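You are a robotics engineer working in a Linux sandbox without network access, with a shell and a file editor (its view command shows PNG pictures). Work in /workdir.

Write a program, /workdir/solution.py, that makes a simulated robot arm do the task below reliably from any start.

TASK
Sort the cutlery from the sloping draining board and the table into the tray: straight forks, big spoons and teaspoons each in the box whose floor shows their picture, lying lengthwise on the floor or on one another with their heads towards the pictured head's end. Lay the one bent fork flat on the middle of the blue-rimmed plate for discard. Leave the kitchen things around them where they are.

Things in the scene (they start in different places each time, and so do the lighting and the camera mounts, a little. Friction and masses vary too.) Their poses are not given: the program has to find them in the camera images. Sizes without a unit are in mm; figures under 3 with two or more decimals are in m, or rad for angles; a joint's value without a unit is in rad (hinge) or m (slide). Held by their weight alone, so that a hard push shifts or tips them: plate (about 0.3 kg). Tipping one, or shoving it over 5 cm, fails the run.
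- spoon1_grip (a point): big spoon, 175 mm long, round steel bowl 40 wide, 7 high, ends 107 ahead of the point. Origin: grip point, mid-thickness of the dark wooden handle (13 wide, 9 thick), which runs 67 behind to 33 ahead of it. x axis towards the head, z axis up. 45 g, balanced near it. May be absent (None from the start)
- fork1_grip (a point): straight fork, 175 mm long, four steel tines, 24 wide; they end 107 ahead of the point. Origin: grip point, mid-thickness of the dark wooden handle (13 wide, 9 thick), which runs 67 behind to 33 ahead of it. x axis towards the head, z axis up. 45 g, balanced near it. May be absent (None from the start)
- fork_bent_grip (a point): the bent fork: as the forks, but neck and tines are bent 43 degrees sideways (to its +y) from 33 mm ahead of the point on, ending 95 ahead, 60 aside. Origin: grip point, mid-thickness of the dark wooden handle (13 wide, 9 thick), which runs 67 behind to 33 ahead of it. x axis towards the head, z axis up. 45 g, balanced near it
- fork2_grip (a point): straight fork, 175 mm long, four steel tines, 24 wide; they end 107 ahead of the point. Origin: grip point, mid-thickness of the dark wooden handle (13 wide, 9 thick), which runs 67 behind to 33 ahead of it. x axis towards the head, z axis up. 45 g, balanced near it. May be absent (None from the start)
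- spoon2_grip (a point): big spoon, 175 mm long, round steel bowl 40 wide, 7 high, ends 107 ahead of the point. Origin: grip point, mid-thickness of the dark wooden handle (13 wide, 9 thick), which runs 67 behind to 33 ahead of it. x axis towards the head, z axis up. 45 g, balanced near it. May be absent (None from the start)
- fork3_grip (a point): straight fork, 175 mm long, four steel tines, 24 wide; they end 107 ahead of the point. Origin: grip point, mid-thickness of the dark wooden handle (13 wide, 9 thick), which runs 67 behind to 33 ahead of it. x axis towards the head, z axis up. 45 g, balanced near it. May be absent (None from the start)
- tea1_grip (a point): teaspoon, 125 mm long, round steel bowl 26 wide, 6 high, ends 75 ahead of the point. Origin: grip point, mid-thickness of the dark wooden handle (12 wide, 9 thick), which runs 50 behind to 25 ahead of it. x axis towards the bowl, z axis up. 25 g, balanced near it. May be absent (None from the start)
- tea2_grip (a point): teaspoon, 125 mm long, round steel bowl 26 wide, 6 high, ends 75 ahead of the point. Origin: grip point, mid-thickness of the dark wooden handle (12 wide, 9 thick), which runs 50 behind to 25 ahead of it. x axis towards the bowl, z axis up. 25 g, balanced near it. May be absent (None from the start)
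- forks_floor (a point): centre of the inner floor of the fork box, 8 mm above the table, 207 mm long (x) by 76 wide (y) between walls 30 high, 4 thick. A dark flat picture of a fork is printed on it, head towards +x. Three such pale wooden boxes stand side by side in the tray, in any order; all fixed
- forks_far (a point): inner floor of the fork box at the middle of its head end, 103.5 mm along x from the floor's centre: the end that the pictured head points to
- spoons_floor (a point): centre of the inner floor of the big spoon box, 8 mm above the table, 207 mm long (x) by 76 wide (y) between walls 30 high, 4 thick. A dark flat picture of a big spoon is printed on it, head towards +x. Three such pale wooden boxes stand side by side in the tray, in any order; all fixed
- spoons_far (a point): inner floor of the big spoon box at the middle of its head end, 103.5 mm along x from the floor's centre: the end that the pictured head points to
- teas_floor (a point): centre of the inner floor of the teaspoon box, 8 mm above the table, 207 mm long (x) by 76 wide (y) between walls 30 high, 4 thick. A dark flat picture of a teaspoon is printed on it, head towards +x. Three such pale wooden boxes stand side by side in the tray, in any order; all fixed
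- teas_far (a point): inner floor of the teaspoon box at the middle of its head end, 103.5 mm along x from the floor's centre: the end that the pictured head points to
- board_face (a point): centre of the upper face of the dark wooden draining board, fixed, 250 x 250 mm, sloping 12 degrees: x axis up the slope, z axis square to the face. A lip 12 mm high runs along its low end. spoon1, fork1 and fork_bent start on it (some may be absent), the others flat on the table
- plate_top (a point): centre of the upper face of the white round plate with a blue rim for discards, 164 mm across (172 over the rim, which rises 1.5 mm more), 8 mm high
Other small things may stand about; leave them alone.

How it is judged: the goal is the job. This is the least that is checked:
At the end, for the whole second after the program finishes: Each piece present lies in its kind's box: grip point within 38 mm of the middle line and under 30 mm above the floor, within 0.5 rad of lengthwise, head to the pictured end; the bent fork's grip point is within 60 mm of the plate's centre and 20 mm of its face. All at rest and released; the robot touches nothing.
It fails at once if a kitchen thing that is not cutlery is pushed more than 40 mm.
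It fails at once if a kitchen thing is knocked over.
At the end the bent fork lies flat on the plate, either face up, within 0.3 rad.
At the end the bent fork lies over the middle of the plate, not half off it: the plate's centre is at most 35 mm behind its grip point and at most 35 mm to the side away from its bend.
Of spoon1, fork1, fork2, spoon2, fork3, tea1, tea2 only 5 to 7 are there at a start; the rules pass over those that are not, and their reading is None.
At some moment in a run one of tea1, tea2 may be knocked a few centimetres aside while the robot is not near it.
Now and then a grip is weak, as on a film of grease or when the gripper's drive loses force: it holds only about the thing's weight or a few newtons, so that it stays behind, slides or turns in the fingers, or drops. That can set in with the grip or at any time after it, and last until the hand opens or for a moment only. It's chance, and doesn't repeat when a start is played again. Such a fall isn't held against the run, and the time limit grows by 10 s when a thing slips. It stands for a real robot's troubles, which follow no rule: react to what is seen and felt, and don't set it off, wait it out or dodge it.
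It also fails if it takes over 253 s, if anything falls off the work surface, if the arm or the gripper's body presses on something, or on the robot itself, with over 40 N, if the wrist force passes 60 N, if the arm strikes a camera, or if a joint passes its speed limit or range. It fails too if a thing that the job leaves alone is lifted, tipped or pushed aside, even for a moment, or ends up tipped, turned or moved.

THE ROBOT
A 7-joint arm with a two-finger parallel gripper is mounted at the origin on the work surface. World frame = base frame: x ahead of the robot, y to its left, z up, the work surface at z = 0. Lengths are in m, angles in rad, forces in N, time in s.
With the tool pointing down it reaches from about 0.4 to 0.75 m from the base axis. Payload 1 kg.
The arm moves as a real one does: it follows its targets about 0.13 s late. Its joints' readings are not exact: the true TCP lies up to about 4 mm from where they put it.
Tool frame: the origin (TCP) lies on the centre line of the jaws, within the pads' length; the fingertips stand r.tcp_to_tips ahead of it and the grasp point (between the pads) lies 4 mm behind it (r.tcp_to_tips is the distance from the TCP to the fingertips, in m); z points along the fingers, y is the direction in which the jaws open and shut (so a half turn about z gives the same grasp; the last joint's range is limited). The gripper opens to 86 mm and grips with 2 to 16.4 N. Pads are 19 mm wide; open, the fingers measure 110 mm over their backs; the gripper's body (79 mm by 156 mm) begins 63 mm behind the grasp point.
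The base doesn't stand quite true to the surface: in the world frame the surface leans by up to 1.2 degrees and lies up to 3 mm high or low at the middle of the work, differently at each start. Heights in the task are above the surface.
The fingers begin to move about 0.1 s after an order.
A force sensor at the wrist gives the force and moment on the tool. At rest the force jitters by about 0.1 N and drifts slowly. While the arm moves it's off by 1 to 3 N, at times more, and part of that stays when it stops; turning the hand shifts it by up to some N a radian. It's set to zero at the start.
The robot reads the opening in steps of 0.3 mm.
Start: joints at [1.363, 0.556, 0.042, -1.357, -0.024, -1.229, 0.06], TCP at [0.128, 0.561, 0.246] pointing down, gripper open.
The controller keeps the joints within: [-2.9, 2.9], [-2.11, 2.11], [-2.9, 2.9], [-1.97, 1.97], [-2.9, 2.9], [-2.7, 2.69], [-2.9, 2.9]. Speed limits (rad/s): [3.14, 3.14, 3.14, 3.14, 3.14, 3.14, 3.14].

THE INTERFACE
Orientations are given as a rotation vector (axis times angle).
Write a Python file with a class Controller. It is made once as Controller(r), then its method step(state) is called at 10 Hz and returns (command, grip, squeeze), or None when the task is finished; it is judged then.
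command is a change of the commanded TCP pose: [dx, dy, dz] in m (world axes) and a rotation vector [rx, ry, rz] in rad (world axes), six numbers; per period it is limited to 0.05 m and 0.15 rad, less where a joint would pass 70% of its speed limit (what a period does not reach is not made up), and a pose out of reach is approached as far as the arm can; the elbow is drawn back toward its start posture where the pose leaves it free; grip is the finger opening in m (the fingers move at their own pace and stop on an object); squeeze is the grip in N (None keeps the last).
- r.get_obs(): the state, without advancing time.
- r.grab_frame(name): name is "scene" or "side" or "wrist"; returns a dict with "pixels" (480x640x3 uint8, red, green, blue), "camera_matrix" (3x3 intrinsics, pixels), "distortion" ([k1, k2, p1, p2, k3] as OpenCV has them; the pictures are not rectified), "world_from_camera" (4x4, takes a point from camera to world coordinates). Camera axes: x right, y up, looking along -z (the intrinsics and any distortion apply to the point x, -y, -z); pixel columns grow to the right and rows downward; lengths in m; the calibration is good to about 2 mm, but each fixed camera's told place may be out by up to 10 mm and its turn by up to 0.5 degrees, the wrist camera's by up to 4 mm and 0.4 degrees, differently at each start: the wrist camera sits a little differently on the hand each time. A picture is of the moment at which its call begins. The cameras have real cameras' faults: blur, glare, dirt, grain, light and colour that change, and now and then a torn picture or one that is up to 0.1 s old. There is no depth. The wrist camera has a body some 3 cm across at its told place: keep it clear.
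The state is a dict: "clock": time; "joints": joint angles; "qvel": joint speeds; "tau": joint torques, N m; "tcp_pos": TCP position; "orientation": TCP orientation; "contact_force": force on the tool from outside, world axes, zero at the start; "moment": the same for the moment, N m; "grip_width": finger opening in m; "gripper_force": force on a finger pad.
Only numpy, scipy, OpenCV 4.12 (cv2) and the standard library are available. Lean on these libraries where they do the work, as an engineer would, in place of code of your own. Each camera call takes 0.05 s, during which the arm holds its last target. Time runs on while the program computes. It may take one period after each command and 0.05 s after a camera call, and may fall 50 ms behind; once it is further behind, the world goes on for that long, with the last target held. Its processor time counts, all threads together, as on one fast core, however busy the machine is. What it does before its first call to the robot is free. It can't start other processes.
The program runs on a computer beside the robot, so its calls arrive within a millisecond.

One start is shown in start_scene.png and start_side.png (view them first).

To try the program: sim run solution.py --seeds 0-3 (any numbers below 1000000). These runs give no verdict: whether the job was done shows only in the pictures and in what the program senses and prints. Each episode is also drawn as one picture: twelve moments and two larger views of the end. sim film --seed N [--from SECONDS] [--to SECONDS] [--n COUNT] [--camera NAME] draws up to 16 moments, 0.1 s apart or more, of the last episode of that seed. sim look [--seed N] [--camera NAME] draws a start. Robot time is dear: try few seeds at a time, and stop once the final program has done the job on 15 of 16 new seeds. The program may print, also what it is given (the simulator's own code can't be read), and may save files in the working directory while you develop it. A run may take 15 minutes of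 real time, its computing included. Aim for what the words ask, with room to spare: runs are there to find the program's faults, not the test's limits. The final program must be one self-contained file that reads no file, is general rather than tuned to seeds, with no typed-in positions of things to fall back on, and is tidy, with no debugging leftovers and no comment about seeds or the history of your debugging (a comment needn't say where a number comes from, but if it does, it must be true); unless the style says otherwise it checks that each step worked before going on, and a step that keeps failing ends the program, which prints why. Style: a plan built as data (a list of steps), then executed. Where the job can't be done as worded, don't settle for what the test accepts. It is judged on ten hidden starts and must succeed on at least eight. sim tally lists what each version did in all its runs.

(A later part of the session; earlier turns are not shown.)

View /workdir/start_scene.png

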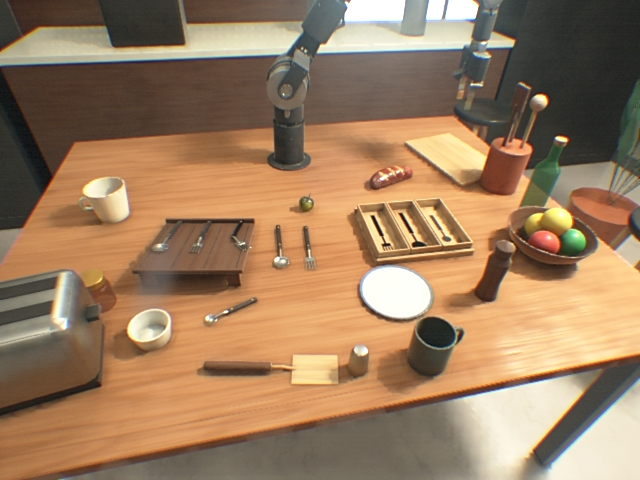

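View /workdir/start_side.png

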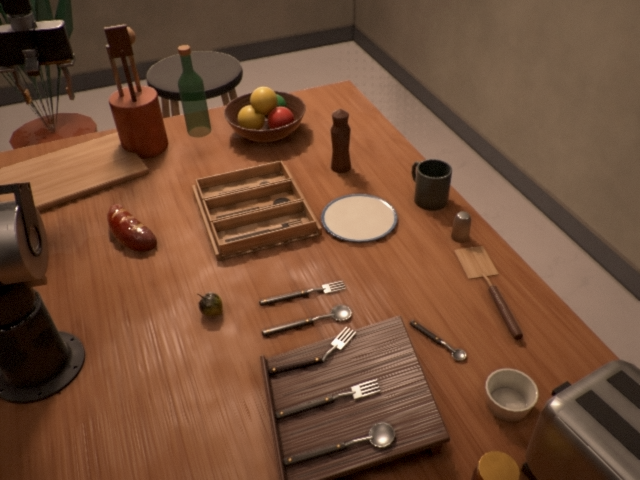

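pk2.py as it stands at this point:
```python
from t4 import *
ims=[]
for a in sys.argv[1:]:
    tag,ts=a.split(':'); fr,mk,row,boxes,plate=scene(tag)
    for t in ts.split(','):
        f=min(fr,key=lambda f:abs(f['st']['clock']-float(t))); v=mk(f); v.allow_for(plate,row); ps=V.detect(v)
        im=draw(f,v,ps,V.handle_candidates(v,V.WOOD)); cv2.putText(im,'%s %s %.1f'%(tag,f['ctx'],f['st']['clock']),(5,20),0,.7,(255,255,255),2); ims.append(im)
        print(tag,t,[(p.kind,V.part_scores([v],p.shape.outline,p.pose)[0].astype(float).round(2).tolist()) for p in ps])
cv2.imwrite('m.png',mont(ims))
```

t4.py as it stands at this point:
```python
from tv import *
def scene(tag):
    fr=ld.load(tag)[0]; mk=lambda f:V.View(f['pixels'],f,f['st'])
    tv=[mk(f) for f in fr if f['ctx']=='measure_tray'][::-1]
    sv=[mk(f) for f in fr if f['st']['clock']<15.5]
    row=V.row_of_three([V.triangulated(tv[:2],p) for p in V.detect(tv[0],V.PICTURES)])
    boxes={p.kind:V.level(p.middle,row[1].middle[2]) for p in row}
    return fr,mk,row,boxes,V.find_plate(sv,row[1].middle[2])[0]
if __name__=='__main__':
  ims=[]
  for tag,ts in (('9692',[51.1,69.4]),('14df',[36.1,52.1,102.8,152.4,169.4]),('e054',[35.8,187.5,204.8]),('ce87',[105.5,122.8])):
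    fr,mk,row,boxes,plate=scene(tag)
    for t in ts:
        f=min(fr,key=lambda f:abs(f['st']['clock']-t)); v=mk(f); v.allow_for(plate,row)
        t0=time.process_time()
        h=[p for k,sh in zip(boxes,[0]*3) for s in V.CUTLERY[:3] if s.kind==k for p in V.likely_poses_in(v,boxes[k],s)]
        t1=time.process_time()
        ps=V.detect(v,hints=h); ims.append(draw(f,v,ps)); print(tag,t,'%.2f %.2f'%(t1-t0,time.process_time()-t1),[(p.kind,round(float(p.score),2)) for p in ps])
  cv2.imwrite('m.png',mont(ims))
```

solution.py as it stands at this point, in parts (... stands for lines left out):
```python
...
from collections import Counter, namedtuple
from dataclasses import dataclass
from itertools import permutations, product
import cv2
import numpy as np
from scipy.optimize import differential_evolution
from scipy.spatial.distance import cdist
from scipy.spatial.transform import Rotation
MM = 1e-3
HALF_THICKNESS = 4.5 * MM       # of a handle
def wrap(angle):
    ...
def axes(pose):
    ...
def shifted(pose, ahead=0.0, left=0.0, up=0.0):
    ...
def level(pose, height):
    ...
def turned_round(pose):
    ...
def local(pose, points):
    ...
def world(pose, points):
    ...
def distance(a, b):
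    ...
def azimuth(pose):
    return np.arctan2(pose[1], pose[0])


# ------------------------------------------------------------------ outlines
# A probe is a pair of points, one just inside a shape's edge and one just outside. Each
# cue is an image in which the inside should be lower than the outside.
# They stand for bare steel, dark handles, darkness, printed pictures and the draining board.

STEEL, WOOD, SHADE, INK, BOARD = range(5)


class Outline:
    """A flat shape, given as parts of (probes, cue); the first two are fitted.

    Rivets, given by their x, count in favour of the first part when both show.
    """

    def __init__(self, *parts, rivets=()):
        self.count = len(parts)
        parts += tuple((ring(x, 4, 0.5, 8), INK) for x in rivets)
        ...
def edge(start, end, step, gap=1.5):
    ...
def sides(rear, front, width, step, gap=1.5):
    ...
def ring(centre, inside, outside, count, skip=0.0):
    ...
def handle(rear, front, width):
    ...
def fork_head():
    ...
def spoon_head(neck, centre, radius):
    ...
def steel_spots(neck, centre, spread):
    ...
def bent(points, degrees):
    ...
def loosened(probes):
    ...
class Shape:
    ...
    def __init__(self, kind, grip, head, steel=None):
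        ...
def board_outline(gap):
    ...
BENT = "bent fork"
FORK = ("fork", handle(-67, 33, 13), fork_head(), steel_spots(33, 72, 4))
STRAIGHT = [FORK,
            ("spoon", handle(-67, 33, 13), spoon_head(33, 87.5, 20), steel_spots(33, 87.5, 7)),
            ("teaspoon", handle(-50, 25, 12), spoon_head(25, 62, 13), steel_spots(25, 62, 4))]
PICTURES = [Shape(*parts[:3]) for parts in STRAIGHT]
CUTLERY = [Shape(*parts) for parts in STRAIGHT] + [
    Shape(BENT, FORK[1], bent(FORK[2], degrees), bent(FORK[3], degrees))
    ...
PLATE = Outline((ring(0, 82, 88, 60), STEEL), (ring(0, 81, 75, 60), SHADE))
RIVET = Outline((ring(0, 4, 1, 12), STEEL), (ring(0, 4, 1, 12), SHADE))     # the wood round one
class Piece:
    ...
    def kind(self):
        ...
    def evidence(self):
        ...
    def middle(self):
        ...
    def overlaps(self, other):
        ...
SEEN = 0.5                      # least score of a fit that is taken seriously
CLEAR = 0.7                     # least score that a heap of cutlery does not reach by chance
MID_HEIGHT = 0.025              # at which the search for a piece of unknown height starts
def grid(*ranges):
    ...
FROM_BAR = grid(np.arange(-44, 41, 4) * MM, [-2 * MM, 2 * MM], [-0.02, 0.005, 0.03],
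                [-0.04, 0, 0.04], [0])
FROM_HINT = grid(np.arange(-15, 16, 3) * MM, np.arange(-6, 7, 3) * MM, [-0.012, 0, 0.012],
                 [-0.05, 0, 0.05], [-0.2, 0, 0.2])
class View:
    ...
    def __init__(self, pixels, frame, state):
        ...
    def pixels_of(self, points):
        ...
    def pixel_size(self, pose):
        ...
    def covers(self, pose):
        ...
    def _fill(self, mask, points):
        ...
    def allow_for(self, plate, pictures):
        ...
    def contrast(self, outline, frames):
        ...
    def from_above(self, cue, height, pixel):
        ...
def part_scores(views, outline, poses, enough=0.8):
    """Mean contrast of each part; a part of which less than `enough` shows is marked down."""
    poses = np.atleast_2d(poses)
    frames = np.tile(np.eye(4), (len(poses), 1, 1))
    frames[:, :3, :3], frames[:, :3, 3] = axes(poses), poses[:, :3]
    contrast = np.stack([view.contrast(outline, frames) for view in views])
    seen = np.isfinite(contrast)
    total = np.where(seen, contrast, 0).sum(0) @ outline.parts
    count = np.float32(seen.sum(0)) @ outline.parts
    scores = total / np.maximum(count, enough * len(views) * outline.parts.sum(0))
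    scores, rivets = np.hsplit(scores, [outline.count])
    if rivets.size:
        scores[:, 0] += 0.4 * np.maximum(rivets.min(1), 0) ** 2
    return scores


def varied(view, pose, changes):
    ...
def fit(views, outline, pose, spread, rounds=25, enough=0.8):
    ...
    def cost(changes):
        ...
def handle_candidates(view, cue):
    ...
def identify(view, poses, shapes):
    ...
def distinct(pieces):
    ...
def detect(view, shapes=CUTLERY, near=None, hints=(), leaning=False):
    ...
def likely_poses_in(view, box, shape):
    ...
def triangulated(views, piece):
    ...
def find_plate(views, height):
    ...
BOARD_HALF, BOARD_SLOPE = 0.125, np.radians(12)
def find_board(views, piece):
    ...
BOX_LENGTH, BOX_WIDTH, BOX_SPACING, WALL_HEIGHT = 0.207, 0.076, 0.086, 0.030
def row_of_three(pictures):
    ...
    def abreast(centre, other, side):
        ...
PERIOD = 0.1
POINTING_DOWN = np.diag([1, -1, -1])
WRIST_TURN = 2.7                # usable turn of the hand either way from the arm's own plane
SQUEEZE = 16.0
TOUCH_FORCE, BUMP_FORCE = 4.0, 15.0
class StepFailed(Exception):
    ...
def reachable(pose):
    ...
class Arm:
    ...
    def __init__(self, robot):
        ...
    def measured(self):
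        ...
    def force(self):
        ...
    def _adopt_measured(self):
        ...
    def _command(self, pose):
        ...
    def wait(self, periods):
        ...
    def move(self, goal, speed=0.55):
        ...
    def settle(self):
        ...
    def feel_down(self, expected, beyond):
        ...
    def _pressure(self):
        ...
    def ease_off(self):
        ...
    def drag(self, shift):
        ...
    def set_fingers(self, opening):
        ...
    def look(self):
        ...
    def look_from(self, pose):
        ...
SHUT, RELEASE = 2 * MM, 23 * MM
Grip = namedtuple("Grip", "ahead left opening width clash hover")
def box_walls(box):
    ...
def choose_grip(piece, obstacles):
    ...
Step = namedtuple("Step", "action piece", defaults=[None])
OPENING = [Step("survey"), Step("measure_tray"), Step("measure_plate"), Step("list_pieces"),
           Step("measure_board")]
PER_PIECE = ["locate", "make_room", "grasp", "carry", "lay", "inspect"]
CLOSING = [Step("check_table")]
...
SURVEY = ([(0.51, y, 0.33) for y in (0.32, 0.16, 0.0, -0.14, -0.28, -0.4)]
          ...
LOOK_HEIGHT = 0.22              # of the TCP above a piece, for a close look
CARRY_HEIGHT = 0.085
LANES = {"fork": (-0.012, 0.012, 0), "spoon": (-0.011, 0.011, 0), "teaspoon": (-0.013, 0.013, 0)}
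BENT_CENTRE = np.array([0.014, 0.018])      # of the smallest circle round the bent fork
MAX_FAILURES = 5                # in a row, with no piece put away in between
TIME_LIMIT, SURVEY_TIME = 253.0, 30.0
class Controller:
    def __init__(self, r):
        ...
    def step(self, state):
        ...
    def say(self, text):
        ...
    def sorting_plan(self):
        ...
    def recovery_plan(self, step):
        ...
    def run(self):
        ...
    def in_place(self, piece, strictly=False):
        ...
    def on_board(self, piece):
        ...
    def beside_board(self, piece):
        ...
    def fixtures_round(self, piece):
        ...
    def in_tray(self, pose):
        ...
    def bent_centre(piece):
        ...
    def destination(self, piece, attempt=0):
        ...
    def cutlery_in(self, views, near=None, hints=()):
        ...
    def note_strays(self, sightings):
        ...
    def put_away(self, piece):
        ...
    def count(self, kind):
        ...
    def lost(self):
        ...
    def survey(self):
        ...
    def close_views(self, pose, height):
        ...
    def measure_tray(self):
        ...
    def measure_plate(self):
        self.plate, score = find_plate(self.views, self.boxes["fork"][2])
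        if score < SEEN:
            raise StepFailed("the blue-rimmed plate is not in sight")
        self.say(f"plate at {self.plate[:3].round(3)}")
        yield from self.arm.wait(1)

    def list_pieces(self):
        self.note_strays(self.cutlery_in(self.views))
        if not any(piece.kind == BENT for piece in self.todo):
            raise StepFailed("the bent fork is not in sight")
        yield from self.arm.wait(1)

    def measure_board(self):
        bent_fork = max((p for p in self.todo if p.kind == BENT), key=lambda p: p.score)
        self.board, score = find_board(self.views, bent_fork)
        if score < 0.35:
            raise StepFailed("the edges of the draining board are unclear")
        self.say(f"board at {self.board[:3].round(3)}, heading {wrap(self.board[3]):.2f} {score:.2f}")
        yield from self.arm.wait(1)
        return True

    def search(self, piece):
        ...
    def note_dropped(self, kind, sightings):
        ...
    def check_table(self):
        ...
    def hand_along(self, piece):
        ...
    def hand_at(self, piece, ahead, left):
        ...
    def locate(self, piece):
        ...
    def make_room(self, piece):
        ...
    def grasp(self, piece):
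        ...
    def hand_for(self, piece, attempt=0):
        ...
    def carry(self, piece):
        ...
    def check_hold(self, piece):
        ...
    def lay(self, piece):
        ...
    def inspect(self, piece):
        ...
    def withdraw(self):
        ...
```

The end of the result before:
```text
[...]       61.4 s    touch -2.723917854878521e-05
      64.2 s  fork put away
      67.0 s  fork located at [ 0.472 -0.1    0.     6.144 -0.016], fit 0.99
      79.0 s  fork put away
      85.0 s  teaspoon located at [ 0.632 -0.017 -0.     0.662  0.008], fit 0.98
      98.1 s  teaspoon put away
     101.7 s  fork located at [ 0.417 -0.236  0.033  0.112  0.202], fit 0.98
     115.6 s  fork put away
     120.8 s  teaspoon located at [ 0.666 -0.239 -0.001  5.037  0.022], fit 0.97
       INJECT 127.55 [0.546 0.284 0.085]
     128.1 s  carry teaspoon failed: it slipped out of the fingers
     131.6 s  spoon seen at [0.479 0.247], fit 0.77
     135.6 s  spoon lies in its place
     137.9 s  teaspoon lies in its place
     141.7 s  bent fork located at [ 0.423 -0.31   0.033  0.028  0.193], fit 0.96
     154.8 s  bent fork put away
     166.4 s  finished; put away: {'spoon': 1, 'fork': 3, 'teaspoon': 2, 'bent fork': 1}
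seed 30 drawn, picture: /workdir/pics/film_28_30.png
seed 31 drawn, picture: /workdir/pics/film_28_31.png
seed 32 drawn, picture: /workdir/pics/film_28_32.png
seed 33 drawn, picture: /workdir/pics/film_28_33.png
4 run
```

```bash
cd /workdir; python3 pk2.py ce39:62,171.5,173 17d2:64,178,203.5,225 7fc3:135,156; grep -B6 'inspect bent' o.txt | cut -c1-200
```

View /workdir/m.png

```text
ce39 62 [('fork', [0.97, 0.81, 0.99]), ('fork', [1.0, 0.68, 0.8]), ('spoon', [0.62, 0.42, 0.93])]
ce39 171.5 [('fork', [0.85, 0.99, 0.99]), ('spoon', [0.73, 0.88, 1.0]), ('spoon', [1.37, 0.7, 1.0]), ('teaspoon', [0.79, 0.91, 0.93]), ('fork', [0.6, 0.59, 0.94])]
ce39 173 [('fork', [0.85, 0.99, 0.99]), ('spoon', [0.73, 0.88, 1.0]), ('spoon', [1.37, 0.7, 1.0]), ('teaspoon', [0.79, 0.91, 0.93]), ('fork', [0.6, 0.59, 0.94])]
17d2 64 [('fork', [0.84, 0.56, 1.0])]
17d2 178 []
17d2 203.5 [('teaspoon', [1.38, 0.93, 0.96]), ('fork', [0.86, 0.48, 1.0]), ('teaspoon', [0.99, 0.49, 0.6])]
17d2 225 [('bent fork', [1.33, 0.44, 1.0])]
7fc3 135 [('teaspoon', [1.37, 0.98, 0.95]), ('fork', [0.68, 0.83, 0.99]), ('teaspoon', [1.35, 0.78, 0.97]), ('teaspoon', [0.74, 0.64, 0.73]), ('spoon', [0.85, 0.49, 0.77])]
7fc3 156 [('teaspoon', [1.34, 0.92, 0.99]), ('bent fork', [1.37, 0.59, 1.0])]
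     165.0 s    [0.    0.    0.032 0.013 0.    0.026]
     168.8 s    touch -0.0017022656504943959
     169.7 s    grip 0.012784 16.0 [-1.5  1.1  5. ] [-0.0008  0.0007 -0.0003]
     173.2 s    held [ 0.0009 -0.     -0.0032] [0.001 0.001] 0.75
     175.4 s    touch 0.0005574546750700371
     178.3 s    sees [('spoon', 0.5, False)]
     178.3 s  inspect bent fork failed: it cannot be seen in its place
```

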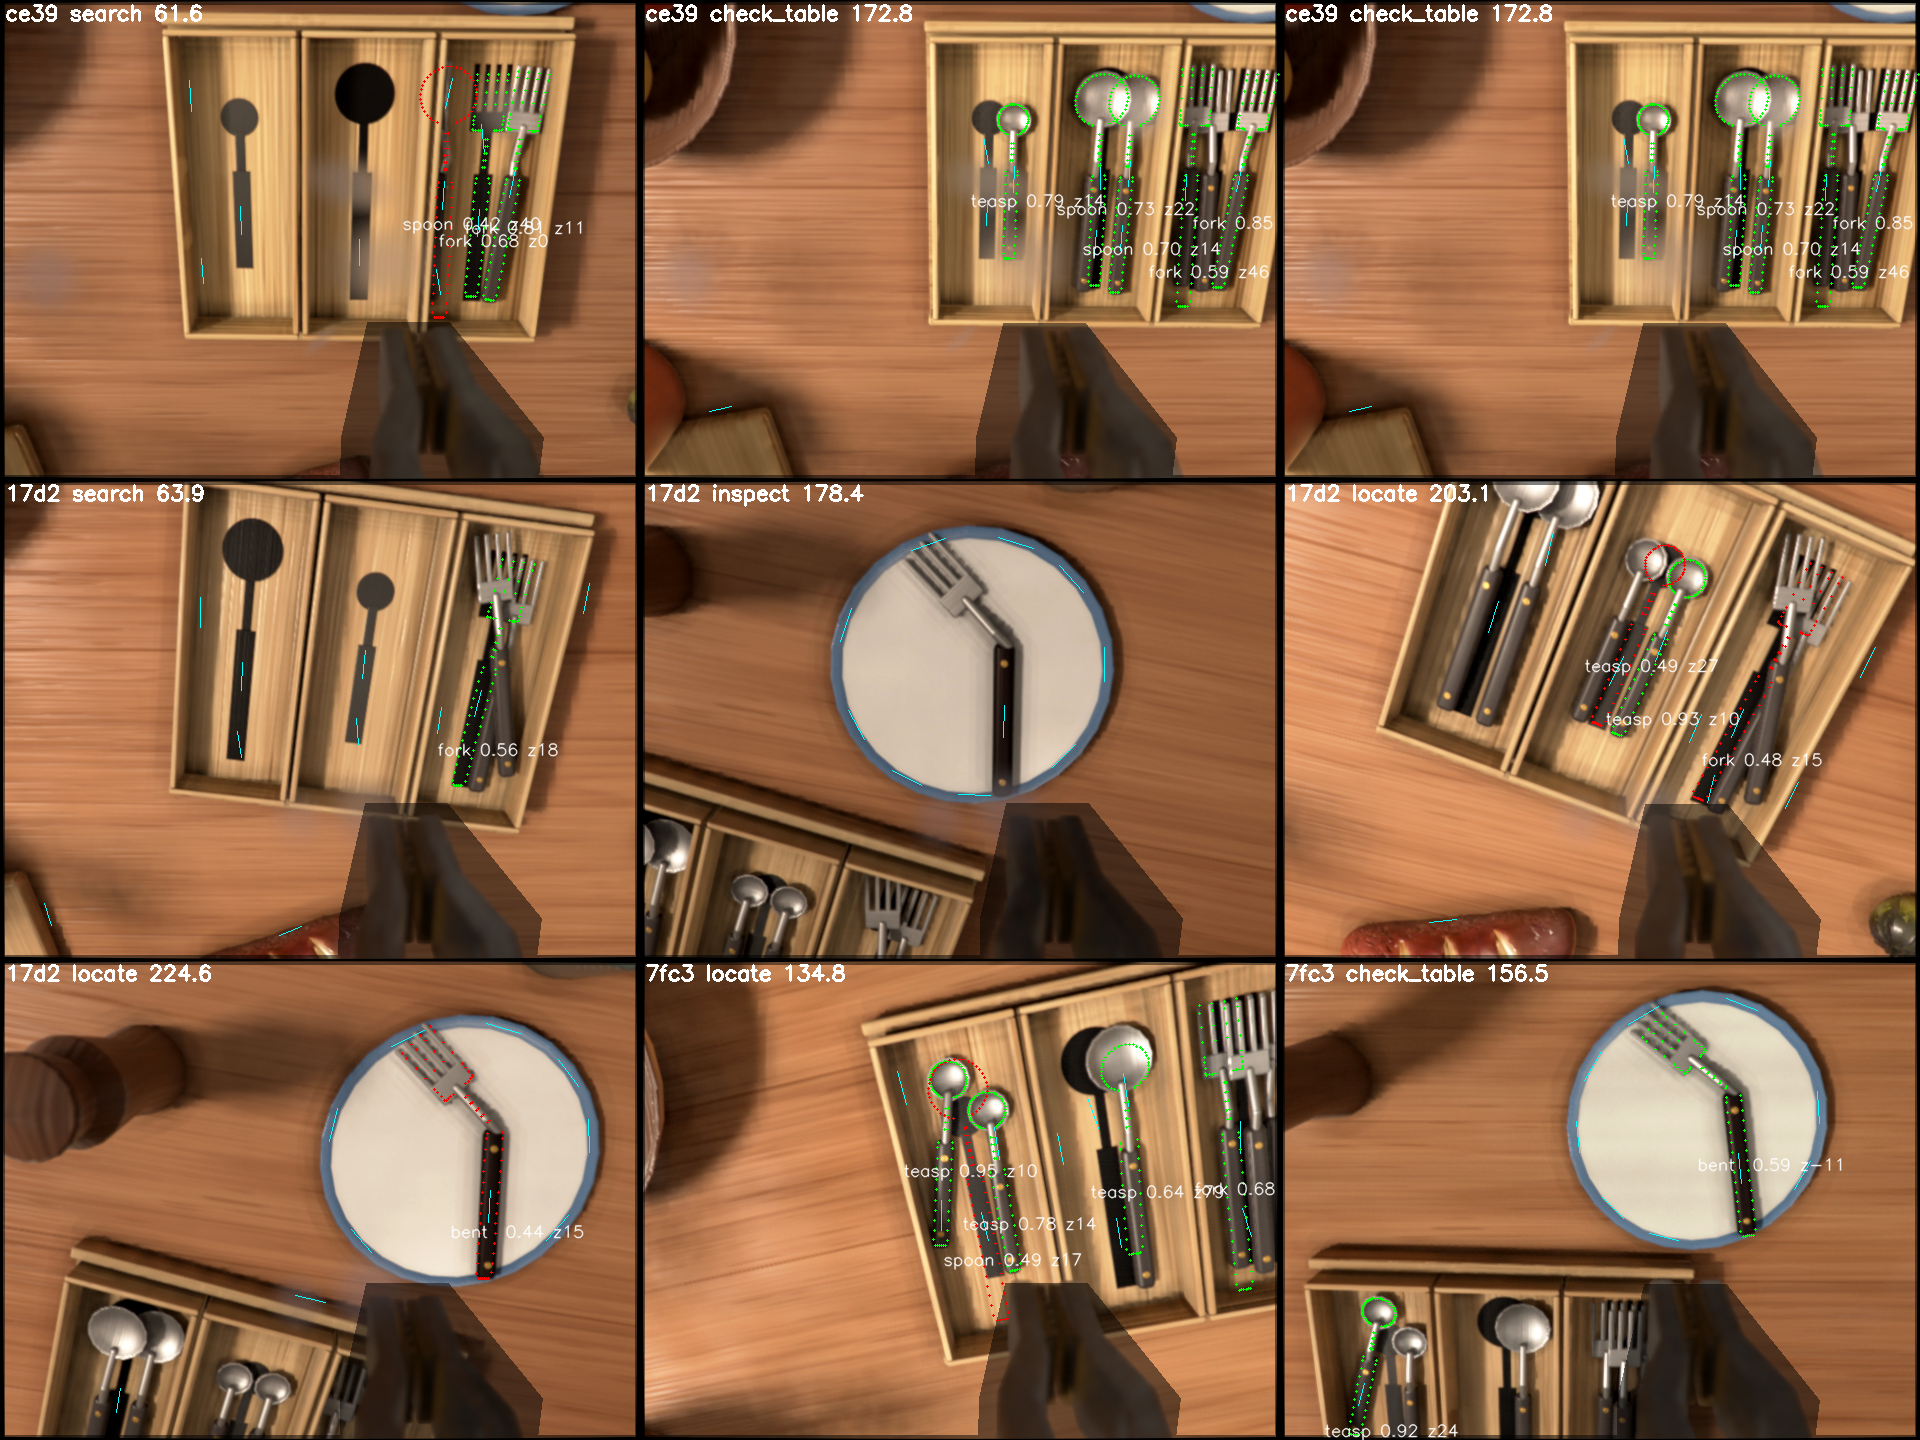

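```bash
cd /workdir; python3 - <<'E'
exec(open('ed.py').read())
rep('scores[:, 0] += 0.4 * np.maximum(rivets.min(1), 0) ** 2','scores[:, :2] += np.outer(np.maximum(rivets.min(1), 0) ** 2, [0.4, 0.2])')
rep('count in favour of the first part when both show','count in favour of those two when both show')
import re
s=re.sub(r'\n *self\.say\(f"  [^\n]*','',s)
rep(' {score:.2f}")\n        yield from self.arm.wait(1)\n        return True','")\n        yield from self.arm.wait(1)\n        return True')
save()
E
cat > t9.py <<'E'
from t4 import *
import glob
from scipy.spatial.transform import Rotation as R
from multiprocessing import Pool
def go(fn):
    tag=fn[7:11]; fr,mk,row,boxes,plate=scene(tag); out=[]
    for f in fr:
        if f['ctx']!='inspect': continue
        v=mk(f); v.allow_for(plate,row); x=R.from_rotvec(f['st']['orientation']).apply([1,0,0])
        g=V.shifted(np.r_[f['st']['tcp_pos'][:2],plate[2]+.0045,np.arctan2(x[1],x[0]),0],-.015)
        ps=V.detect(v,near=g,hints=[g]); own=[p for p in ps if V.distance(p.pose,g)<.03]
        out.append('/'.join('%s%.2f'%(p.kind[0],p.score) for p in own[:2]) or 'NONE')
    return tag,out
for r in Pool(4).map(go,glob.glob('data/r_*.stream')): print(r[0],*r[1])
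E
OMP_NUM_THREADS=1 python3 t9.py; cat solution.py
```

```text
17d2 f1.00/s0.41 t0.96 s0.99/s0.45 s0.64 t0.97/t0.96 b0.56 f0.92/t0.53
7f4a f1.00 s1.00 f1.00/f0.53 t0.99 b0.82 f1.00/f0.78 s0.98/s0.96
9692 f0.99 s0.99 t0.94 s0.86/s0.67 t0.78/s0.42 f0.98
7fc3 s0.98 f0.81/f0.46 f0.99/f0.99 t0.96/t0.58 f0.91/s0.59 b0.73
ce39 f0.82 s0.99 b0.73 t0.86 s0.92/s0.77 f0.66/f0.62
e72c f0.99 f0.99/f0.99 b1.00 f0.63 s0.96
14df f0.99 s0.99 f0.97/f0.59 t0.98 f0.95/f0.92 t0.99/t0.87 b0.96 s0.99/s0.49
c682 f0.99/f0.42 s0.99/s0.48 t0.96 b1.00 t0.97/t0.96 f0.99/f0.66
ce87 s1.00 f1.00 f1.00 t1.00 f1.00/f1.00 b0.94
3d9f f0.98 f0.98/f0.45 s0.83 t0.91 s0.93 t0.81 b1.00 f0.96/f0.95
17ad f1.00/f0.72 t1.00/t0.41 s1.00/s0.48 b1.00 f1.00/f1.00
3cdd f0.99 f0.95 s0.98 f0.88 b0.84
e054 s0.99/s0.50 f1.00 f1.00 t0.99 s0.98/s0.95 t0.99/t0.45 b0.91 f0.82/f0.57
"""Sort cutlery into its tray and lay the bent fork on the discard plate.

Everything is found with the wrist camera, by fitting outlines of the known shapes to its
pictures; the last millimetres of height are found by touch. The job is a list of steps,
drawn up from a survey of the table. Each step checks its result, and when one fails the
list is drawn up again from what the camera then shows.

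A pose is (x, y, z, yaw, pitch) in the world frame, pitch positive with its x axis rising.
Lengths are in m, except for outlines, which are drawn in mm.
"""
from collections import Counter, namedtuple
from dataclasses import dataclass
from itertools import permutations, product

import cv2
import numpy as np
from scipy.optimize import differential_evolution
from scipy.spatial.distance import cdist
from scipy.spatial.transform import Rotation

MM = 1e-3
HALF_THICKNESS = 4.5 * MM       # of a handle


# ------------------------------------------------------------------ poses

def wrap(angle):
    return (angle + np.pi) % (2 * np.pi) - np.pi


def axes(pose):
    """Rotation matrix of a pose, or a stack of them for a stack of poses."""
    return Rotation.from_euler("ZY", pose[..., 3:] * [1, -1]).as_matrix()


def shifted(pose, ahead=0.0, left=0.0, up=0.0):
    """The pose moved along its own axes."""
    return np.r_[pose[:3] + axes(pose) @ [ahead, left, up], pose[3:]]


def level(pose, height):
    """The level pose at a given height above the same spot."""
    return np.r_[pose[:2], height, pose[3], 0]


def turned_round(pose):
    return np.r_[pose[:3], pose[3] + np.pi, -pose[4]]


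def local(pose, points):
    """World points in the frame of a pose."""
    return (points[..., :3] - pose[:3]) @ axes(pose)


def world(pose, points):
    """Points (x, y) of a pose's own plane in the world frame."""
    return pose[:3] + np.asarray(points) @ axes(pose)[:, :2].T


def distance(a, b):
    """Horizontal distance between two poses or points."""
    return np.hypot(*(a[:2] - b[:2]))


def azimuth(pose):
    return np.arctan2(pose[1], pose[0])


# ------------------------------------------------------------------ outlines
# A probe is a pair of points, one just inside a shape's edge and one just outside. Each
# cue is an image in which the inside should be lower than the outside.
# They stand for bare steel, dark handles, darkness, printed pictures and the draining board.

STEEL, WOOD, SHADE, INK, BOARD = range(5)


class Outline:
    """A flat shape, given as parts of (probes, cue); the first two are fitted.

    Rivets, given by their x, count in favour of those two when both show.
    """

    def __init__(self, *parts, rivets=()):
        self.count = len(parts)
        parts += tuple((ring(x, 4, 0.5, 8), INK) for x in rivets)
        owner = np.repeat(np.arange(len(parts)), [len(probes) for probes, _ in parts])
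        points = np.vstack([probes for probes, _ in parts]).reshape(-1, 2) * MM
        height = np.repeat(owner >= self.count, 2) * HALF_THICKNESS
        self.points = np.float32(np.c_[points, height, np.ones(len(points))].T)
        self.parts = np.eye(len(parts), dtype=np.float32)[owner]
        self.cues = np.array([cue for _, cue in parts])[owner]


def edge(start, end, step, gap=1.5):
    """Probes along a straight edge that has the shape to its left."""
    start, end = np.array(start, float), np.array(end, float)
    length = np.linalg.norm(end - start)
    count = round(length / step)
    points = start + np.outer((np.arange(count) + 0.5) / count, end - start)
    inward = (end - start)[::-1] * [-1, 1] * gap / length
    return np.stack([points + inward, points - inward], 1)


def sides(rear, front, width, step, gap=1.5):
    half = width / 2
    return np.vstack([edge((rear, -half), (front, -half), step, gap),
                      edge((front, half), (rear, half), step, gap)])


def ring(centre, inside, outside, count, skip=0.0):
    """Probes round a circle, leaving out `skip` rad either side of its rear point."""
    angles = np.linspace(skip - np.pi, np.pi - skip, count)
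    spokes = np.c_[np.cos(angles), np.sin(angles)]
    return np.stack([spokes * inside, spokes * outside], 1) + [centre, 0]


def handle(rear, front, width):
    shoulders = [[(front - 2, y), (front + 2, 1.2 * y)] for y in (-4.5, -4.5, 4.5, 4.5)]
    return np.vstack([sides(rear + 2, front - 2, width, 7), edge((rear, 4), (rear, -4), 1.4),
                      shoulders])


def fork_head():
    tines = (-10.5, -3.5, 3.5, 10.5)
    gaps = [[(x, y), (x, y + side)] for y in tines for side in (-3.5, 3.5) for x in (85, 93, 101)]
    tips = [[(105, y), (109.5, y)] for y in tines]
    return np.vstack([sides(37, 63, 5.5, 5, 2), sides(66, 78, 24, 3), gaps, tips,
                      edge((65, 11), (65, 4), 2), edge((65, -4), (65, -11), 2)])


def spoon_head(neck, centre, radius):
    return np.vstack([sides(neck + 4, centre - radius - 2, 5.5, 5, 2),
                      ring(centre, radius - 1.8, radius + 1.5, 36, 0.35)])


def steel_spots(neck, centre, spread):
    """Points well inside the steel: three on the neck and five on the head."""
    return np.array([(neck + x, 0) for x in (10, 15, 20)]
                    + [(centre + x * spread, y * spread)
                       for x, y in ((0, 0), (1, 1), (1, -1), (-1, 1), (-1, -1))])


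def bent(points, degrees):
    turn = Rotation.from_euler("z", degrees, degrees=True).as_matrix()[:2, :2]
    return (points - [33, 0]) @ turn.T + [33, 0]


def loosened(probes):
    """Half the probes, with their outer points further off, for a coarse search."""
    inside, outside = probes[::2, 0], probes[::2, 1]
    return np.stack([inside, outside + 0.7 * (outside - inside)], 1)


class Shape:
    """One way a kind of cutlery looks from above, with its grip point at the origin.

    Without spots of steel it is the printed picture of that kind.
    """

    def __init__(self, kind, grip, head, steel=None):
        printed = steel is None
        self.kind = kind
        self.body = np.vstack([grip, head])[:, 0] * MM
        self.patches = [probes.mean(1) * MM for probes in (grip, head)]
        self.rear, self.tip = self.body[:, 0].min(), self.body[:, 0].max()
        self.middle = (self.rear + self.tip) / 2
        self.shoulder = grip[:, 0, 0].max() * MM + 2 * MM       # where the neck begins
        self.rivets = np.array([self.rear + 10.5 * MM, self.shoulder - 12 * MM])
        parts = [(grip, INK), (head, INK)] if printed else [(grip, WOOD), (head, STEEL)]
        self.rough = Outline(*[(loosened(probes), cue) for probes, cue in parts])
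        if printed:
            self.outline = Outline(*parts)
        else:                   # unlike a picture or a shadow, its head outshines its handle
            wood = np.c_[np.linspace(-30, 5, 8), np.zeros(8)]
            self.outline = Outline(*parts, (np.stack([wood, steel], 1), SHADE),
                                   rivets=self.rivets / MM)


def board_outline(gap):
    """The sides and the high end of the draining board."""
    return Outline((sides(-115, 120, 250, 8, gap), BOARD),
                   (edge((128, -120), (128, 120), 8, gap), BOARD))


BENT = "bent fork"
FORK = ("fork", handle(-67, 33, 13), fork_head(), steel_spots(33, 72, 4))
STRAIGHT = [FORK,
            ("spoon", handle(-67, 33, 13), spoon_head(33, 87.5, 20), steel_spots(33, 87.5, 7)),
            ("teaspoon", handle(-50, 25, 12), spoon_head(25, 62, 13), steel_spots(25, 62, 4))]
PICTURES = [Shape(*parts[:3]) for parts in STRAIGHT]
CUTLERY = [Shape(*parts) for parts in STRAIGHT] + [
    Shape(BENT, FORK[1], bent(FORK[2], degrees), bent(FORK[3], degrees))
    for degrees in (43, -43)]                   # face up and face down
PLATE = Outline((ring(0, 82, 88, 60), STEEL), (ring(0, 81, 75, 60), SHADE))

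RIVET = Outline((ring(0, 4, 1, 12), STEEL), (ring(0, 4, 1, 12), SHADE))     # the wood round one


@dataclass(eq=False)
class Piece:
    shape: Shape
    pose: np.ndarray
    score: float
    view: "View"                # the one it was seen in

    @property
    def kind(self):
        return self.shape.kind

    @property
    def evidence(self):
        """The score weighed by size, since a teaspoon half fits inside any larger piece."""
        return self.score * (0.8 if self.kind == "teaspoon" else 1)

    @property
    def middle(self):
        """Pose at the middle of its length."""
        return shifted(self.pose, self.shape.middle)

    def overlaps(self, other):
        """Whether this sighting claims much of the same patch of its view as another."""
        mine, theirs = (self.view.pixels_of(world(p.pose, p.shape.body)) for p in (self, other))
        gaps = cdist(mine, theirs).min(1) * self.view.pixel_size(self.pose)
        return np.mean(gaps < (6 if other.view is self.view else 9) * MM) > 0.45


# ------------------------------------------------------------------ vision

SEEN = 0.5                      # least score of a fit that is taken seriously
CLEAR = 0.7                     # least score that a heap of cutlery does not reach by chance
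MID_HEIGHT = 0.025              # at which the search for a piece of unknown height starts


def grid(*ranges):
    return np.array(list(product(*ranges)))


# Changes (ahead, left, up, yaw, pitch) that are tried from a bar, and from a pose known roughly.
FROM_BAR = grid(np.arange(-44, 41, 4) * MM, [-2 * MM, 2 * MM], [-0.02, 0.005, 0.03],
                [-0.04, 0, 0.04], [0])
FROM_HINT = grid(np.arange(-15, 16, 3) * MM, np.arange(-6, 7, 3) * MM, [-0.012, 0, 0.012],
                 [-0.05, 0, 0.05], [-0.2, 0, 0.2])


class View:
    """One undistorted wrist picture as cue images, NaN where the fingers hide the scene."""

    def __init__(self, pixels, frame, state):
        matrix, camera = frame["camera_matrix"], frame["world_from_camera"]
        self.eye, self.focal_length = camera[:3, 3], matrix[0, 0]
        self.projection = matrix @ np.diag([1, -1, -1]) @ np.linalg.inv(camera)[:3]
        image = cv2.undistort(pixels, matrix, frame["distortion"]).astype(np.float32)
        red, green, blue = cv2.split(cv2.GaussianBlur(image, (0, 0), 0.8))
        warmth, light = np.log((red + 60) / (blue + 60)), np.log(green + 20)
        too_dark_for_steel = np.maximum(cv2.blur(light, (101, 101)) - 0.5 - light, 0)
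        self.cues = cv2.merge([10 * warmth + 6 * too_dark_for_steel,
                               10 * warmth + 2 * np.log(red + 60),
                               4 * light,
                               3 * warmth + 3 * light,
                               12 * (light - np.log(blue + 20))])
        self.printed = np.zeros(red.shape, np.uint8)
        hidden = np.ones(red.shape, np.uint8)
        hidden[5:-5, 5:-5] = 0
        tool = Rotation.from_rotvec(state["orientation"])
        for side in (-1, 1):
            corners = [(x * MM, side * (state["grip_width"] / 2 + y * MM), z * MM)
                       for x in (-12, 12) for y, z in ((-2, 10), (10, 10), (-2, -40), (18, -40))]
            self._fill(hidden, tool.apply(corners) + state["tcp_pos"])
        self.cues[hidden > 0] = np.nan

    def pixels_of(self, points):
        return cv2.perspectiveTransform(points[None], self.projection)[0]

    def pixel_size(self, pose):
        return np.linalg.norm(pose[:3] - self.eye) / self.focal_length

    def covers(self, pose):
        """Whether a point lies well inside the picture."""
        rows, columns = self.printed.shape
        column, row = self.pixels_of(pose[None, :3])[0]
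        return 0.1 * columns < column < 0.9 * columns and 0.1 * rows < row < 0.9 * rows

    def _fill(self, mask, points):
        return cv2.fillConvexPoly(mask, cv2.convexHull(np.int32(self.pixels_of(points))), 1)

    def allow_for(self, plate, pictures):
        """Adapt to the two backgrounds that are as colourless as cutlery.

        On the plate the cues are sharpened; the pictures are noted for `contrast`.
        """
        for picture in pictures:
            for patch in picture.shape.patches:
                self._fill(self.printed, world(picture.pose, patch))
        rim = world(plate, ring(0, 78, 78, 40)[:, 0] * MM)
        face = (self._fill(np.zeros_like(self.printed), rim) > 0) & np.isfinite(self.cues[..., 0])
        if face.any():
            cues = self.cues[face]
            plain = np.median(cues, 0)
            grey, shade = (cues - plain)[:, [STEEL, SHADE]].T
            self.cues[face, STEEL] = plain[STEEL] + 2 + 4 * grey + np.clip(shade, -1.5, 0)
            self.cues[face, WOOD] = plain[WOOD] + 2 + shade

    def contrast(self, outline, frames):
        """Per placement (n, 4, 4) and probe: -1 to 1, high on a true edge, NaN if unseen."""
        uvw = np.float32(self.projection @ frames) @ outline.points
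        u, v = uvw[:, 0] / uvw[:, 2], uvw[:, 1] / uvw[:, 2]
        seen = cv2.remap(self.cues, u, v, cv2.INTER_LINEAR, borderValue=[np.nan] * 4)
        inside = np.arange(0, seen.shape[1], 2)
        contrast = np.tanh(seen[:, inside + 1, outline.cues] - seen[:, inside, outline.cues])
        on_picture = cv2.remap(self.printed, u[:, 1::2], v[:, 1::2], cv2.INTER_NEAREST) > 0
        excused = on_picture & (outline.cues == WOOD)       # a handle shows no edge against one
        return np.where(excused, np.maximum(contrast, 0.5), contrast)

    def from_above(self, cue, height, pixel):
        """A cue image laid out on a level plane, and the map from its pixels to x, y."""
        to_image = self.projection @ [[1, 0, 0], [0, 1, 0], [0, 0, height], [0, 0, 1]]
        rows, columns = self.cues.shape[:2]
        corners = np.float32([[(0, 0), (columns, 0), (columns, rows), (0, rows)]])
        (x, y), radius = cv2.minEnclosingCircle(
            cv2.perspectiveTransform(corners, np.linalg.inv(to_image)))
        to_plane = np.array([[pixel, 0, x - radius], [0, pixel, y - radius], [0, 0, 1]])
        size = int(2 * radius / pixel)
        image = cv2.warpPerspective(self.cues[..., cue], to_image @ to_plane, (size, size),
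                                    flags=cv2.INTER_LINEAR | cv2.WARP_INVERSE_MAP,
                                    borderValue=np.nan)
        return image, to_plane[:2]


def part_scores(views, outline, poses, enough=0.8):
    """Mean contrast of each part; a part of which less than `enough` shows is marked down."""
< truncated lines 344-860 >
... lost = False, self.lost
        for piece in sightings:
            heaped = self.in_tray(piece.pose) or distance(piece.pose, self.plate) < 0.09
            if piece.score < (CLEAR if heaped and piece.kind not in lost else SEEN):
                continue
            if self.in_place(piece) or any(piece.overlaps(other) for other in self.todo):
                continue
            looks = sum(piece.overlaps(other) and piece.score < other.score + 0.15
                        for other in self.dismissed)
            if looks >= (2 if piece.kind in lost else 1):
                continue
            self.say(f"{piece.kind} seen at {piece.pose[:2].round(3)}, fit {piece.score:.2f}")
            self.todo.append(piece)
            found = True
        return found

    def put_away(self, piece):
        self.done.append(piece)
        self.failures = 0
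        if piece in self.todo:
            self.todo.remove(piece)

    def count(self, kind):
        return sum(piece.kind == kind for piece in self.done + self.todo)

    @property
    def lost(self):
        """The kinds of which a piece was dropped and has not been seen since."""
        return [kind for kind, owed in self.owed.items() if self.count(kind) < owed]

    # ---- steps: finding things

    def survey(self):
        arm = self.arm
        arm.opening = SHUT
        if abs(azimuth(arm.pose)) > 1:      # draw the hand in and up before the long swing
            inward = arm.pose[:2] * 0.48 / np.hypot(*arm.pose[:2])
            yield from arm.move(np.r_[inward, 0.34, arm.pose[3] - 0.4, 0])
        stops = [np.r_[stop, 0.15 * self.failures, 0] for stop in SURVEY]   # a new angle on a retry
        if distance(stops[-1], arm.pose) < distance(stops[0], arm.pose):
            stops.reverse()
        self.views = []
        for stop in stops:
            self.views.append((yield from arm.look_from(stop)))

    def close_views(self, pose, height):
        """A view from above a pose and one from beside it; the hand ends above."""
        above = shifted(level(pose, height), 0.02)
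        side = np.sign(local(above, self.arm.pose)[1]) or 1
        self.arm.opening = SHUT
        beside = yield from self.arm.look_from(shifted(above, left=0.08 * side))
        return [(yield from self.arm.look_from(above)), beside]

    def measure_tray(self):
        pictures = []
        for view in self.views:
            pictures = distinct(pictures + detect(view, PICTURES))
            row = row_of_three(pictures)
            if row:
                break
        else:
            raise StepFailed("no three pictured boxes side by side are in sight")
        centre = row[1].middle
        if np.cos(centre[3] - azimuth(centre)) < 0:
            centre = turned_round(centre)
        views = yield from self.close_views(centre, 0.27)
        pictures = detect(views[0], PICTURES, hints=[picture.pose for picture in row])
        row = row_of_three([triangulated(views, picture) for picture in pictures])
        if not row or min(picture.score for picture in row) < SEEN:
            raise StepFailed("the pictures in the tray are unclear from close by")
        floor = np.median([picture.middle[2] for picture in row])
        self.pictures = list(row)
        self.boxes = {picture.kind: level(picture.middle, floor) for picture in row}
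        for kind, box in self.boxes.items():
            self.say(f"{kind} box at {box[:3].round(3)}, heading {wrap(box[3]):.2f}")

    def measure_plate(self):
        self.plate, score = find_plate(self.views, self.boxes["fork"][2])
        if score < SEEN:
            raise StepFailed("the blue-rimmed plate is not in sight")
        self.say(f"plate at {self.plate[:3].round(3)}")
        yield from self.arm.wait(1)

    def list_pieces(self):
        self.note_strays(self.cutlery_in(self.views))
        if not any(piece.kind == BENT for piece in self.todo):
            raise StepFailed("the bent fork is not in sight")
        yield from self.arm.wait(1)

    def measure_board(self):
        bent_fork = max((p for p in self.todo if p.kind == BENT), key=lambda p: p.score)
        self.board, score = find_board(self.views, bent_fork)
        if score < 0.35:
            raise StepFailed("the edges of the draining board are unclear")
        self.say(f"board at {self.board[:3].round(3)}, heading {wrap(self.board[3]):.2f}")
        yield from self.arm.wait(1)
        return True

    def search(self, piece):
        """Look for a dropped piece: first near where it was last held, then everywhere."""
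        self.owed[piece.kind] = max(self.count(piece.kind), self.owed.get(piece.kind, 0))
        self.todo.remove(piece)
        spot = 0.7 * self.arm.last_held_at + 0.3 * self.arm.measured
        views = yield from self.close_views(np.r_[spot[0] + 0.02, spot[1], 0, 0, 0], 0.3)
        if not self.note_dropped(piece.kind, self.cutlery_in(views)):
            yield from self.survey()
            self.note_dropped(piece.kind, self.cutlery_in(self.views))
        return True

    def note_dropped(self, kind, sightings):
        """List what may be a dropped piece, even if it fell into its own place."""
        before = len(self.todo)
        self.note_strays(sightings)
        self.todo += [seen for seen in sightings if seen.kind == kind and seen.score > SEEN
                      and self.in_place(seen)
                      and not any(map(seen.overlaps, self.done + self.pictures))]
        return any(piece.kind == kind for piece in self.todo[before:])

    def check_table(self):
        if self.arm.state["clock"] > TIME_LIMIT - SURVEY_TIME:
            self.say("no time is left for a last look round")
            return False
        yield from self.survey()
        return self.note_strays(self.cutlery_in(self.views))

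    # ---- steps: moving one piece

    def hand_along(self, piece):
        """A piece's pose, the way round that suits the wrist both here and at its destination."""
        ends = (piece.pose, self.destination(piece))
        forwards, backwards = (max(abs(wrap(end[3] + turn - azimuth(end))) for end in ends)
                               for turn in (0, np.pi))
        self.backwards = bool(forwards > max(WRIST_TURN, backwards))
        return turned_round(piece.pose) if self.backwards else piece.pose

    def hand_at(self, piece, ahead, left):
        """The hand's pose with its fingertips level with a piece's underside."""
        pose = shifted(self.hand_along(piece), up=self.tips - HALF_THICKNESS)
        pose[:3] += axes(piece.pose) @ [ahead, left, 0]
        return reachable(pose)

    def locate(self, piece):
        """Measure a piece from close by, as it may have moved, and choose the grip on it."""
        for _ in range(3):
            spot = self.hand_along(piece)
            spot = shifted(spot, -0.04 * self.backwards)
            views = yield from self.close_views(spot, max(spot[2], 0) + LOOK_HEIGHT)
            sightings = self.cutlery_in(views[:1], piece.pose, [piece.pose])
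            views[1].allow_for(self.plate, self.pictures)
            others = [other for other in self.todo + self.done if other is not piece]
            options = {seen: triangulated(views, seen) for seen in sightings if piece.overlaps(seen)
                       or seen.kind == piece.kind and not any(map(seen.overlaps, others))}
            best = max(options, default=None, key=lambda seen: (
                options[seen].evidence - 2 * distance(seen.pose, piece.pose)))
            if best is None or options[best].score < SEEN:
                self.say(f"no {piece.kind} there on a closer look")
                self.todo.remove(piece)
                self.dismissed.append(piece)
                return True
            found = options[best]
            moved = (distance(found.pose, piece.pose) > 0.03
                     or abs(wrap(found.pose[3] - piece.pose[3])) > 0.5)
            vars(piece).update(vars(found))
            if not moved:
                break
        else:
            raise StepFailed("it keeps turning up somewhere else")
        if self.in_place(piece, strictly=True):
            self.say(f"{piece.kind} lies in its place")
            self.todo.remove(piece)
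            self.dismissed.append(piece)
            if not any(piece.overlaps(other) for other in self.done if other.kind == piece.kind):
                self.put_away(piece)
            return True
        neighbours = [triangulated(views, seen) for seen in sightings if seen is not best
                      and seen.score > SEEN and distance(seen.middle, piece.pose) < 0.12]
        obstacles = [world(other.pose, other.shape.body) for other in neighbours
                     if other.score > CLEAR]
        self.grip = choose_grip(piece, np.vstack(obstacles + self.fixtures_round(piece)))
        self.say(f"{piece.kind} located at {piece.pose.round(3)}, fit {piece.score:.2f}")
        return False

    def make_room(self, piece):
        """If no finger fits beside the piece, press on its handle and drag it into the open."""
        if abs(self.grip.clash) < 1.5 * MM or self.dragged:
            return False
        arm, away = self.arm, -np.sign(self.grip.clash)
        ahead = min(self.grip.ahead, piece.shape.shoulder - 0.01)
        floor = self.hand_at(piece, ahead, 6 * MM * away)
        arm.opening = 0.0
        self.dragged = True
        yield from arm.move(shifted(floor, up=self.grip.hover + 0.005), speed=0.35)
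        yield from arm.settle()
        gap = yield from arm.feel_down(shifted(floor, up=2 * HALF_THICKNESS), beyond=0.012)
        if gap is None or gap > 0.012:
            raise StepFailed("the fingertips did not come down on its handle")
        shift = axes(piece.pose)[:2, 1] * 0.018 * away
        yield from arm.drag(shift)
        yield from arm.move(shifted(arm.pose, up=self.grip.hover + 0.02), speed=0.2)
        piece.pose = piece.pose + np.r_[shift / 2, 0, 0, 0]
        self.say(f"dragged the {piece.kind} aside")
        return True

    def grasp(self, piece):
        arm = self.arm
        self.dragged = False
        goal = self.hand_at(piece, self.grip.ahead, self.grip.left)
        arm.opening = self.grip.opening
        yield from arm.move(shifted(goal, up=self.grip.hover), speed=0.35)
        yield from arm.settle()
        usual = np.median(self.touches)
        propped = not self.on_board(piece) and piece.pose[2] > self.plate[2] + 0.018
        gap = yield from arm.feel_down(goal, beyond=(2 if propped else 10) * MM - usual)
        if gap is None:                 # it lies on something, with nothing under the fingers
            yield from arm.wait(2)
        else:
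            yield from arm.ease_off()
            if gap - usual > (7 + 2 * self.failures) * MM:
                raise StepFailed(f"the fingers met something {gap / MM:.0f} mm too high")
            self.touches.append(gap)
        yield from arm.set_fingers(0.0)
        width, force = arm.state["grip_width"], arm.state["gripper_force"]
        if not 0.6 * self.grip.width < width < 16 * MM:
            raise StepFailed(f"the fingers closed to {width / MM:.0f} mm")
        if force < SQUEEZE / 3:
            raise StepFailed(f"the grip is only {force:.1f} N")
        arm.holding, arm.last_held_at = width, arm.measured
        self.held = local(arm.measured, piece.pose) * [1, 0, 1]

    def hand_for(self, piece, attempt=0):
        """The hand's pose that puts the held piece at its destination."""
        goal = self.destination(piece, attempt)
        return reachable(shifted(turned_round(goal) if self.backwards else goal, *-self.held))

    def carry(self, piece):
        arm = self.arm
        height = max(CARRY_HEIGHT, arm.pose[2] + 0.05)
        if self.beside_board(piece):
            outward = (piece.pose - self.board)[:2] / distance(piece.pose, self.board)
            yield from arm.move(arm.pose + np.r_[0.04 * outward, 0.012, 0, 0], speed=0.1)
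            height += 0.01
        yield from arm.move(np.r_[arm.pose[:2], height, arm.pose[3:]], speed=0.2)
        yield from arm.move(level(self.hand_for(piece), height), speed=0.4)
        yield from arm.move(shifted(self.hand_for(piece), up=WALL_HEIGHT + 0.012), speed=0.2)
        yield from arm.settle()
        if self.grip.ahead < piece.shape.rivets[1] - 0.01:
            self.check_hold(piece)

    def check_hold(self, piece):
        """Correct where the piece sits in the hand by the rivet in sight, if it is face up."""
        hand = self.arm.measured
        rivet = -piece.shape.rivets[0] if self.backwards else piece.shape.rivets[1]
        changes = grid(np.arange(-16, 31) * MM, np.arange(-6, 7) * MM)
        poses = np.tile(hand, (len(changes), 1))
        poses[:, :3] = world(shifted(hand, *self.held + [rivet, 0, HALF_THICKNESS]), changes)
        scores = part_scores([self.arm.look()], RIVET, poses).min(1)
        if scores.max() > CLEAR:
            self.held[:2] += np.median(changes[scores >= scores.max() - 0.05], 0)

    def lay(self, piece):
        arm = self.arm
        for attempt in range(3):
            goal = self.hand_for(piece, attempt)
            yield from arm.move(shifted(goal, up=WALL_HEIGHT + 0.008), speed=0.2)
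            gap = yield from arm.feel_down(goal, beyond=0.015)
            if gap is not None and gap < 0.022:     # on the floor, or on the pieces there
                break
            yield from arm.move(shifted(goal, up=WALL_HEIGHT + 0.025), speed=0.2)
        else:
            raise StepFailed("the fingers do not reach the floor")
        yield from arm.ease_off()
        arm.holding = 0.0
        yield from arm.set_fingers(RELEASE)
        if arm.state["grip_width"] < 0.016:
            raise StepFailed("the fingers did not open")
        piece.pose = self.destination(piece, attempt)
        yield from arm.move(shifted(arm.pose, up=0.05), speed=0.2)

    def inspect(self, piece):
        """Look at a piece just laid; anything seen out of place goes on the list."""
        self.arm.opening = SHUT
        piece.view = yield from self.arm.look_from(shifted(level(piece.pose, 0.23), 0.015))
        sightings = self.cutlery_in([piece.view], piece.middle, [piece.pose])
        own = [seen for seen in sightings if seen.kind == piece.kind and self.in_place(seen)
               and distance(seen.pose, piece.pose) < 0.03]
        if not own:
            raise StepFailed("it cannot be seen in its place")
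        self.put_away(piece)
        self.say(f"{piece.kind} put away")
        return self.note_strays(sightings)

    def withdraw(self):
        """Set down whatever is in the hand and rise clear."""
        arm = self.arm
        if arm.holding and (yield from arm.feel_down(level(arm.pose, 0.015), 0.02)) is not None:
            yield from arm.ease_off()
        arm.holding = 0.0
        yield from arm.set_fingers(max(arm.opening, RELEASE))
        yield from arm.move(shifted(arm.pose, up=max(0.12 - arm.pose[2], 0)), speed=0.25)
```

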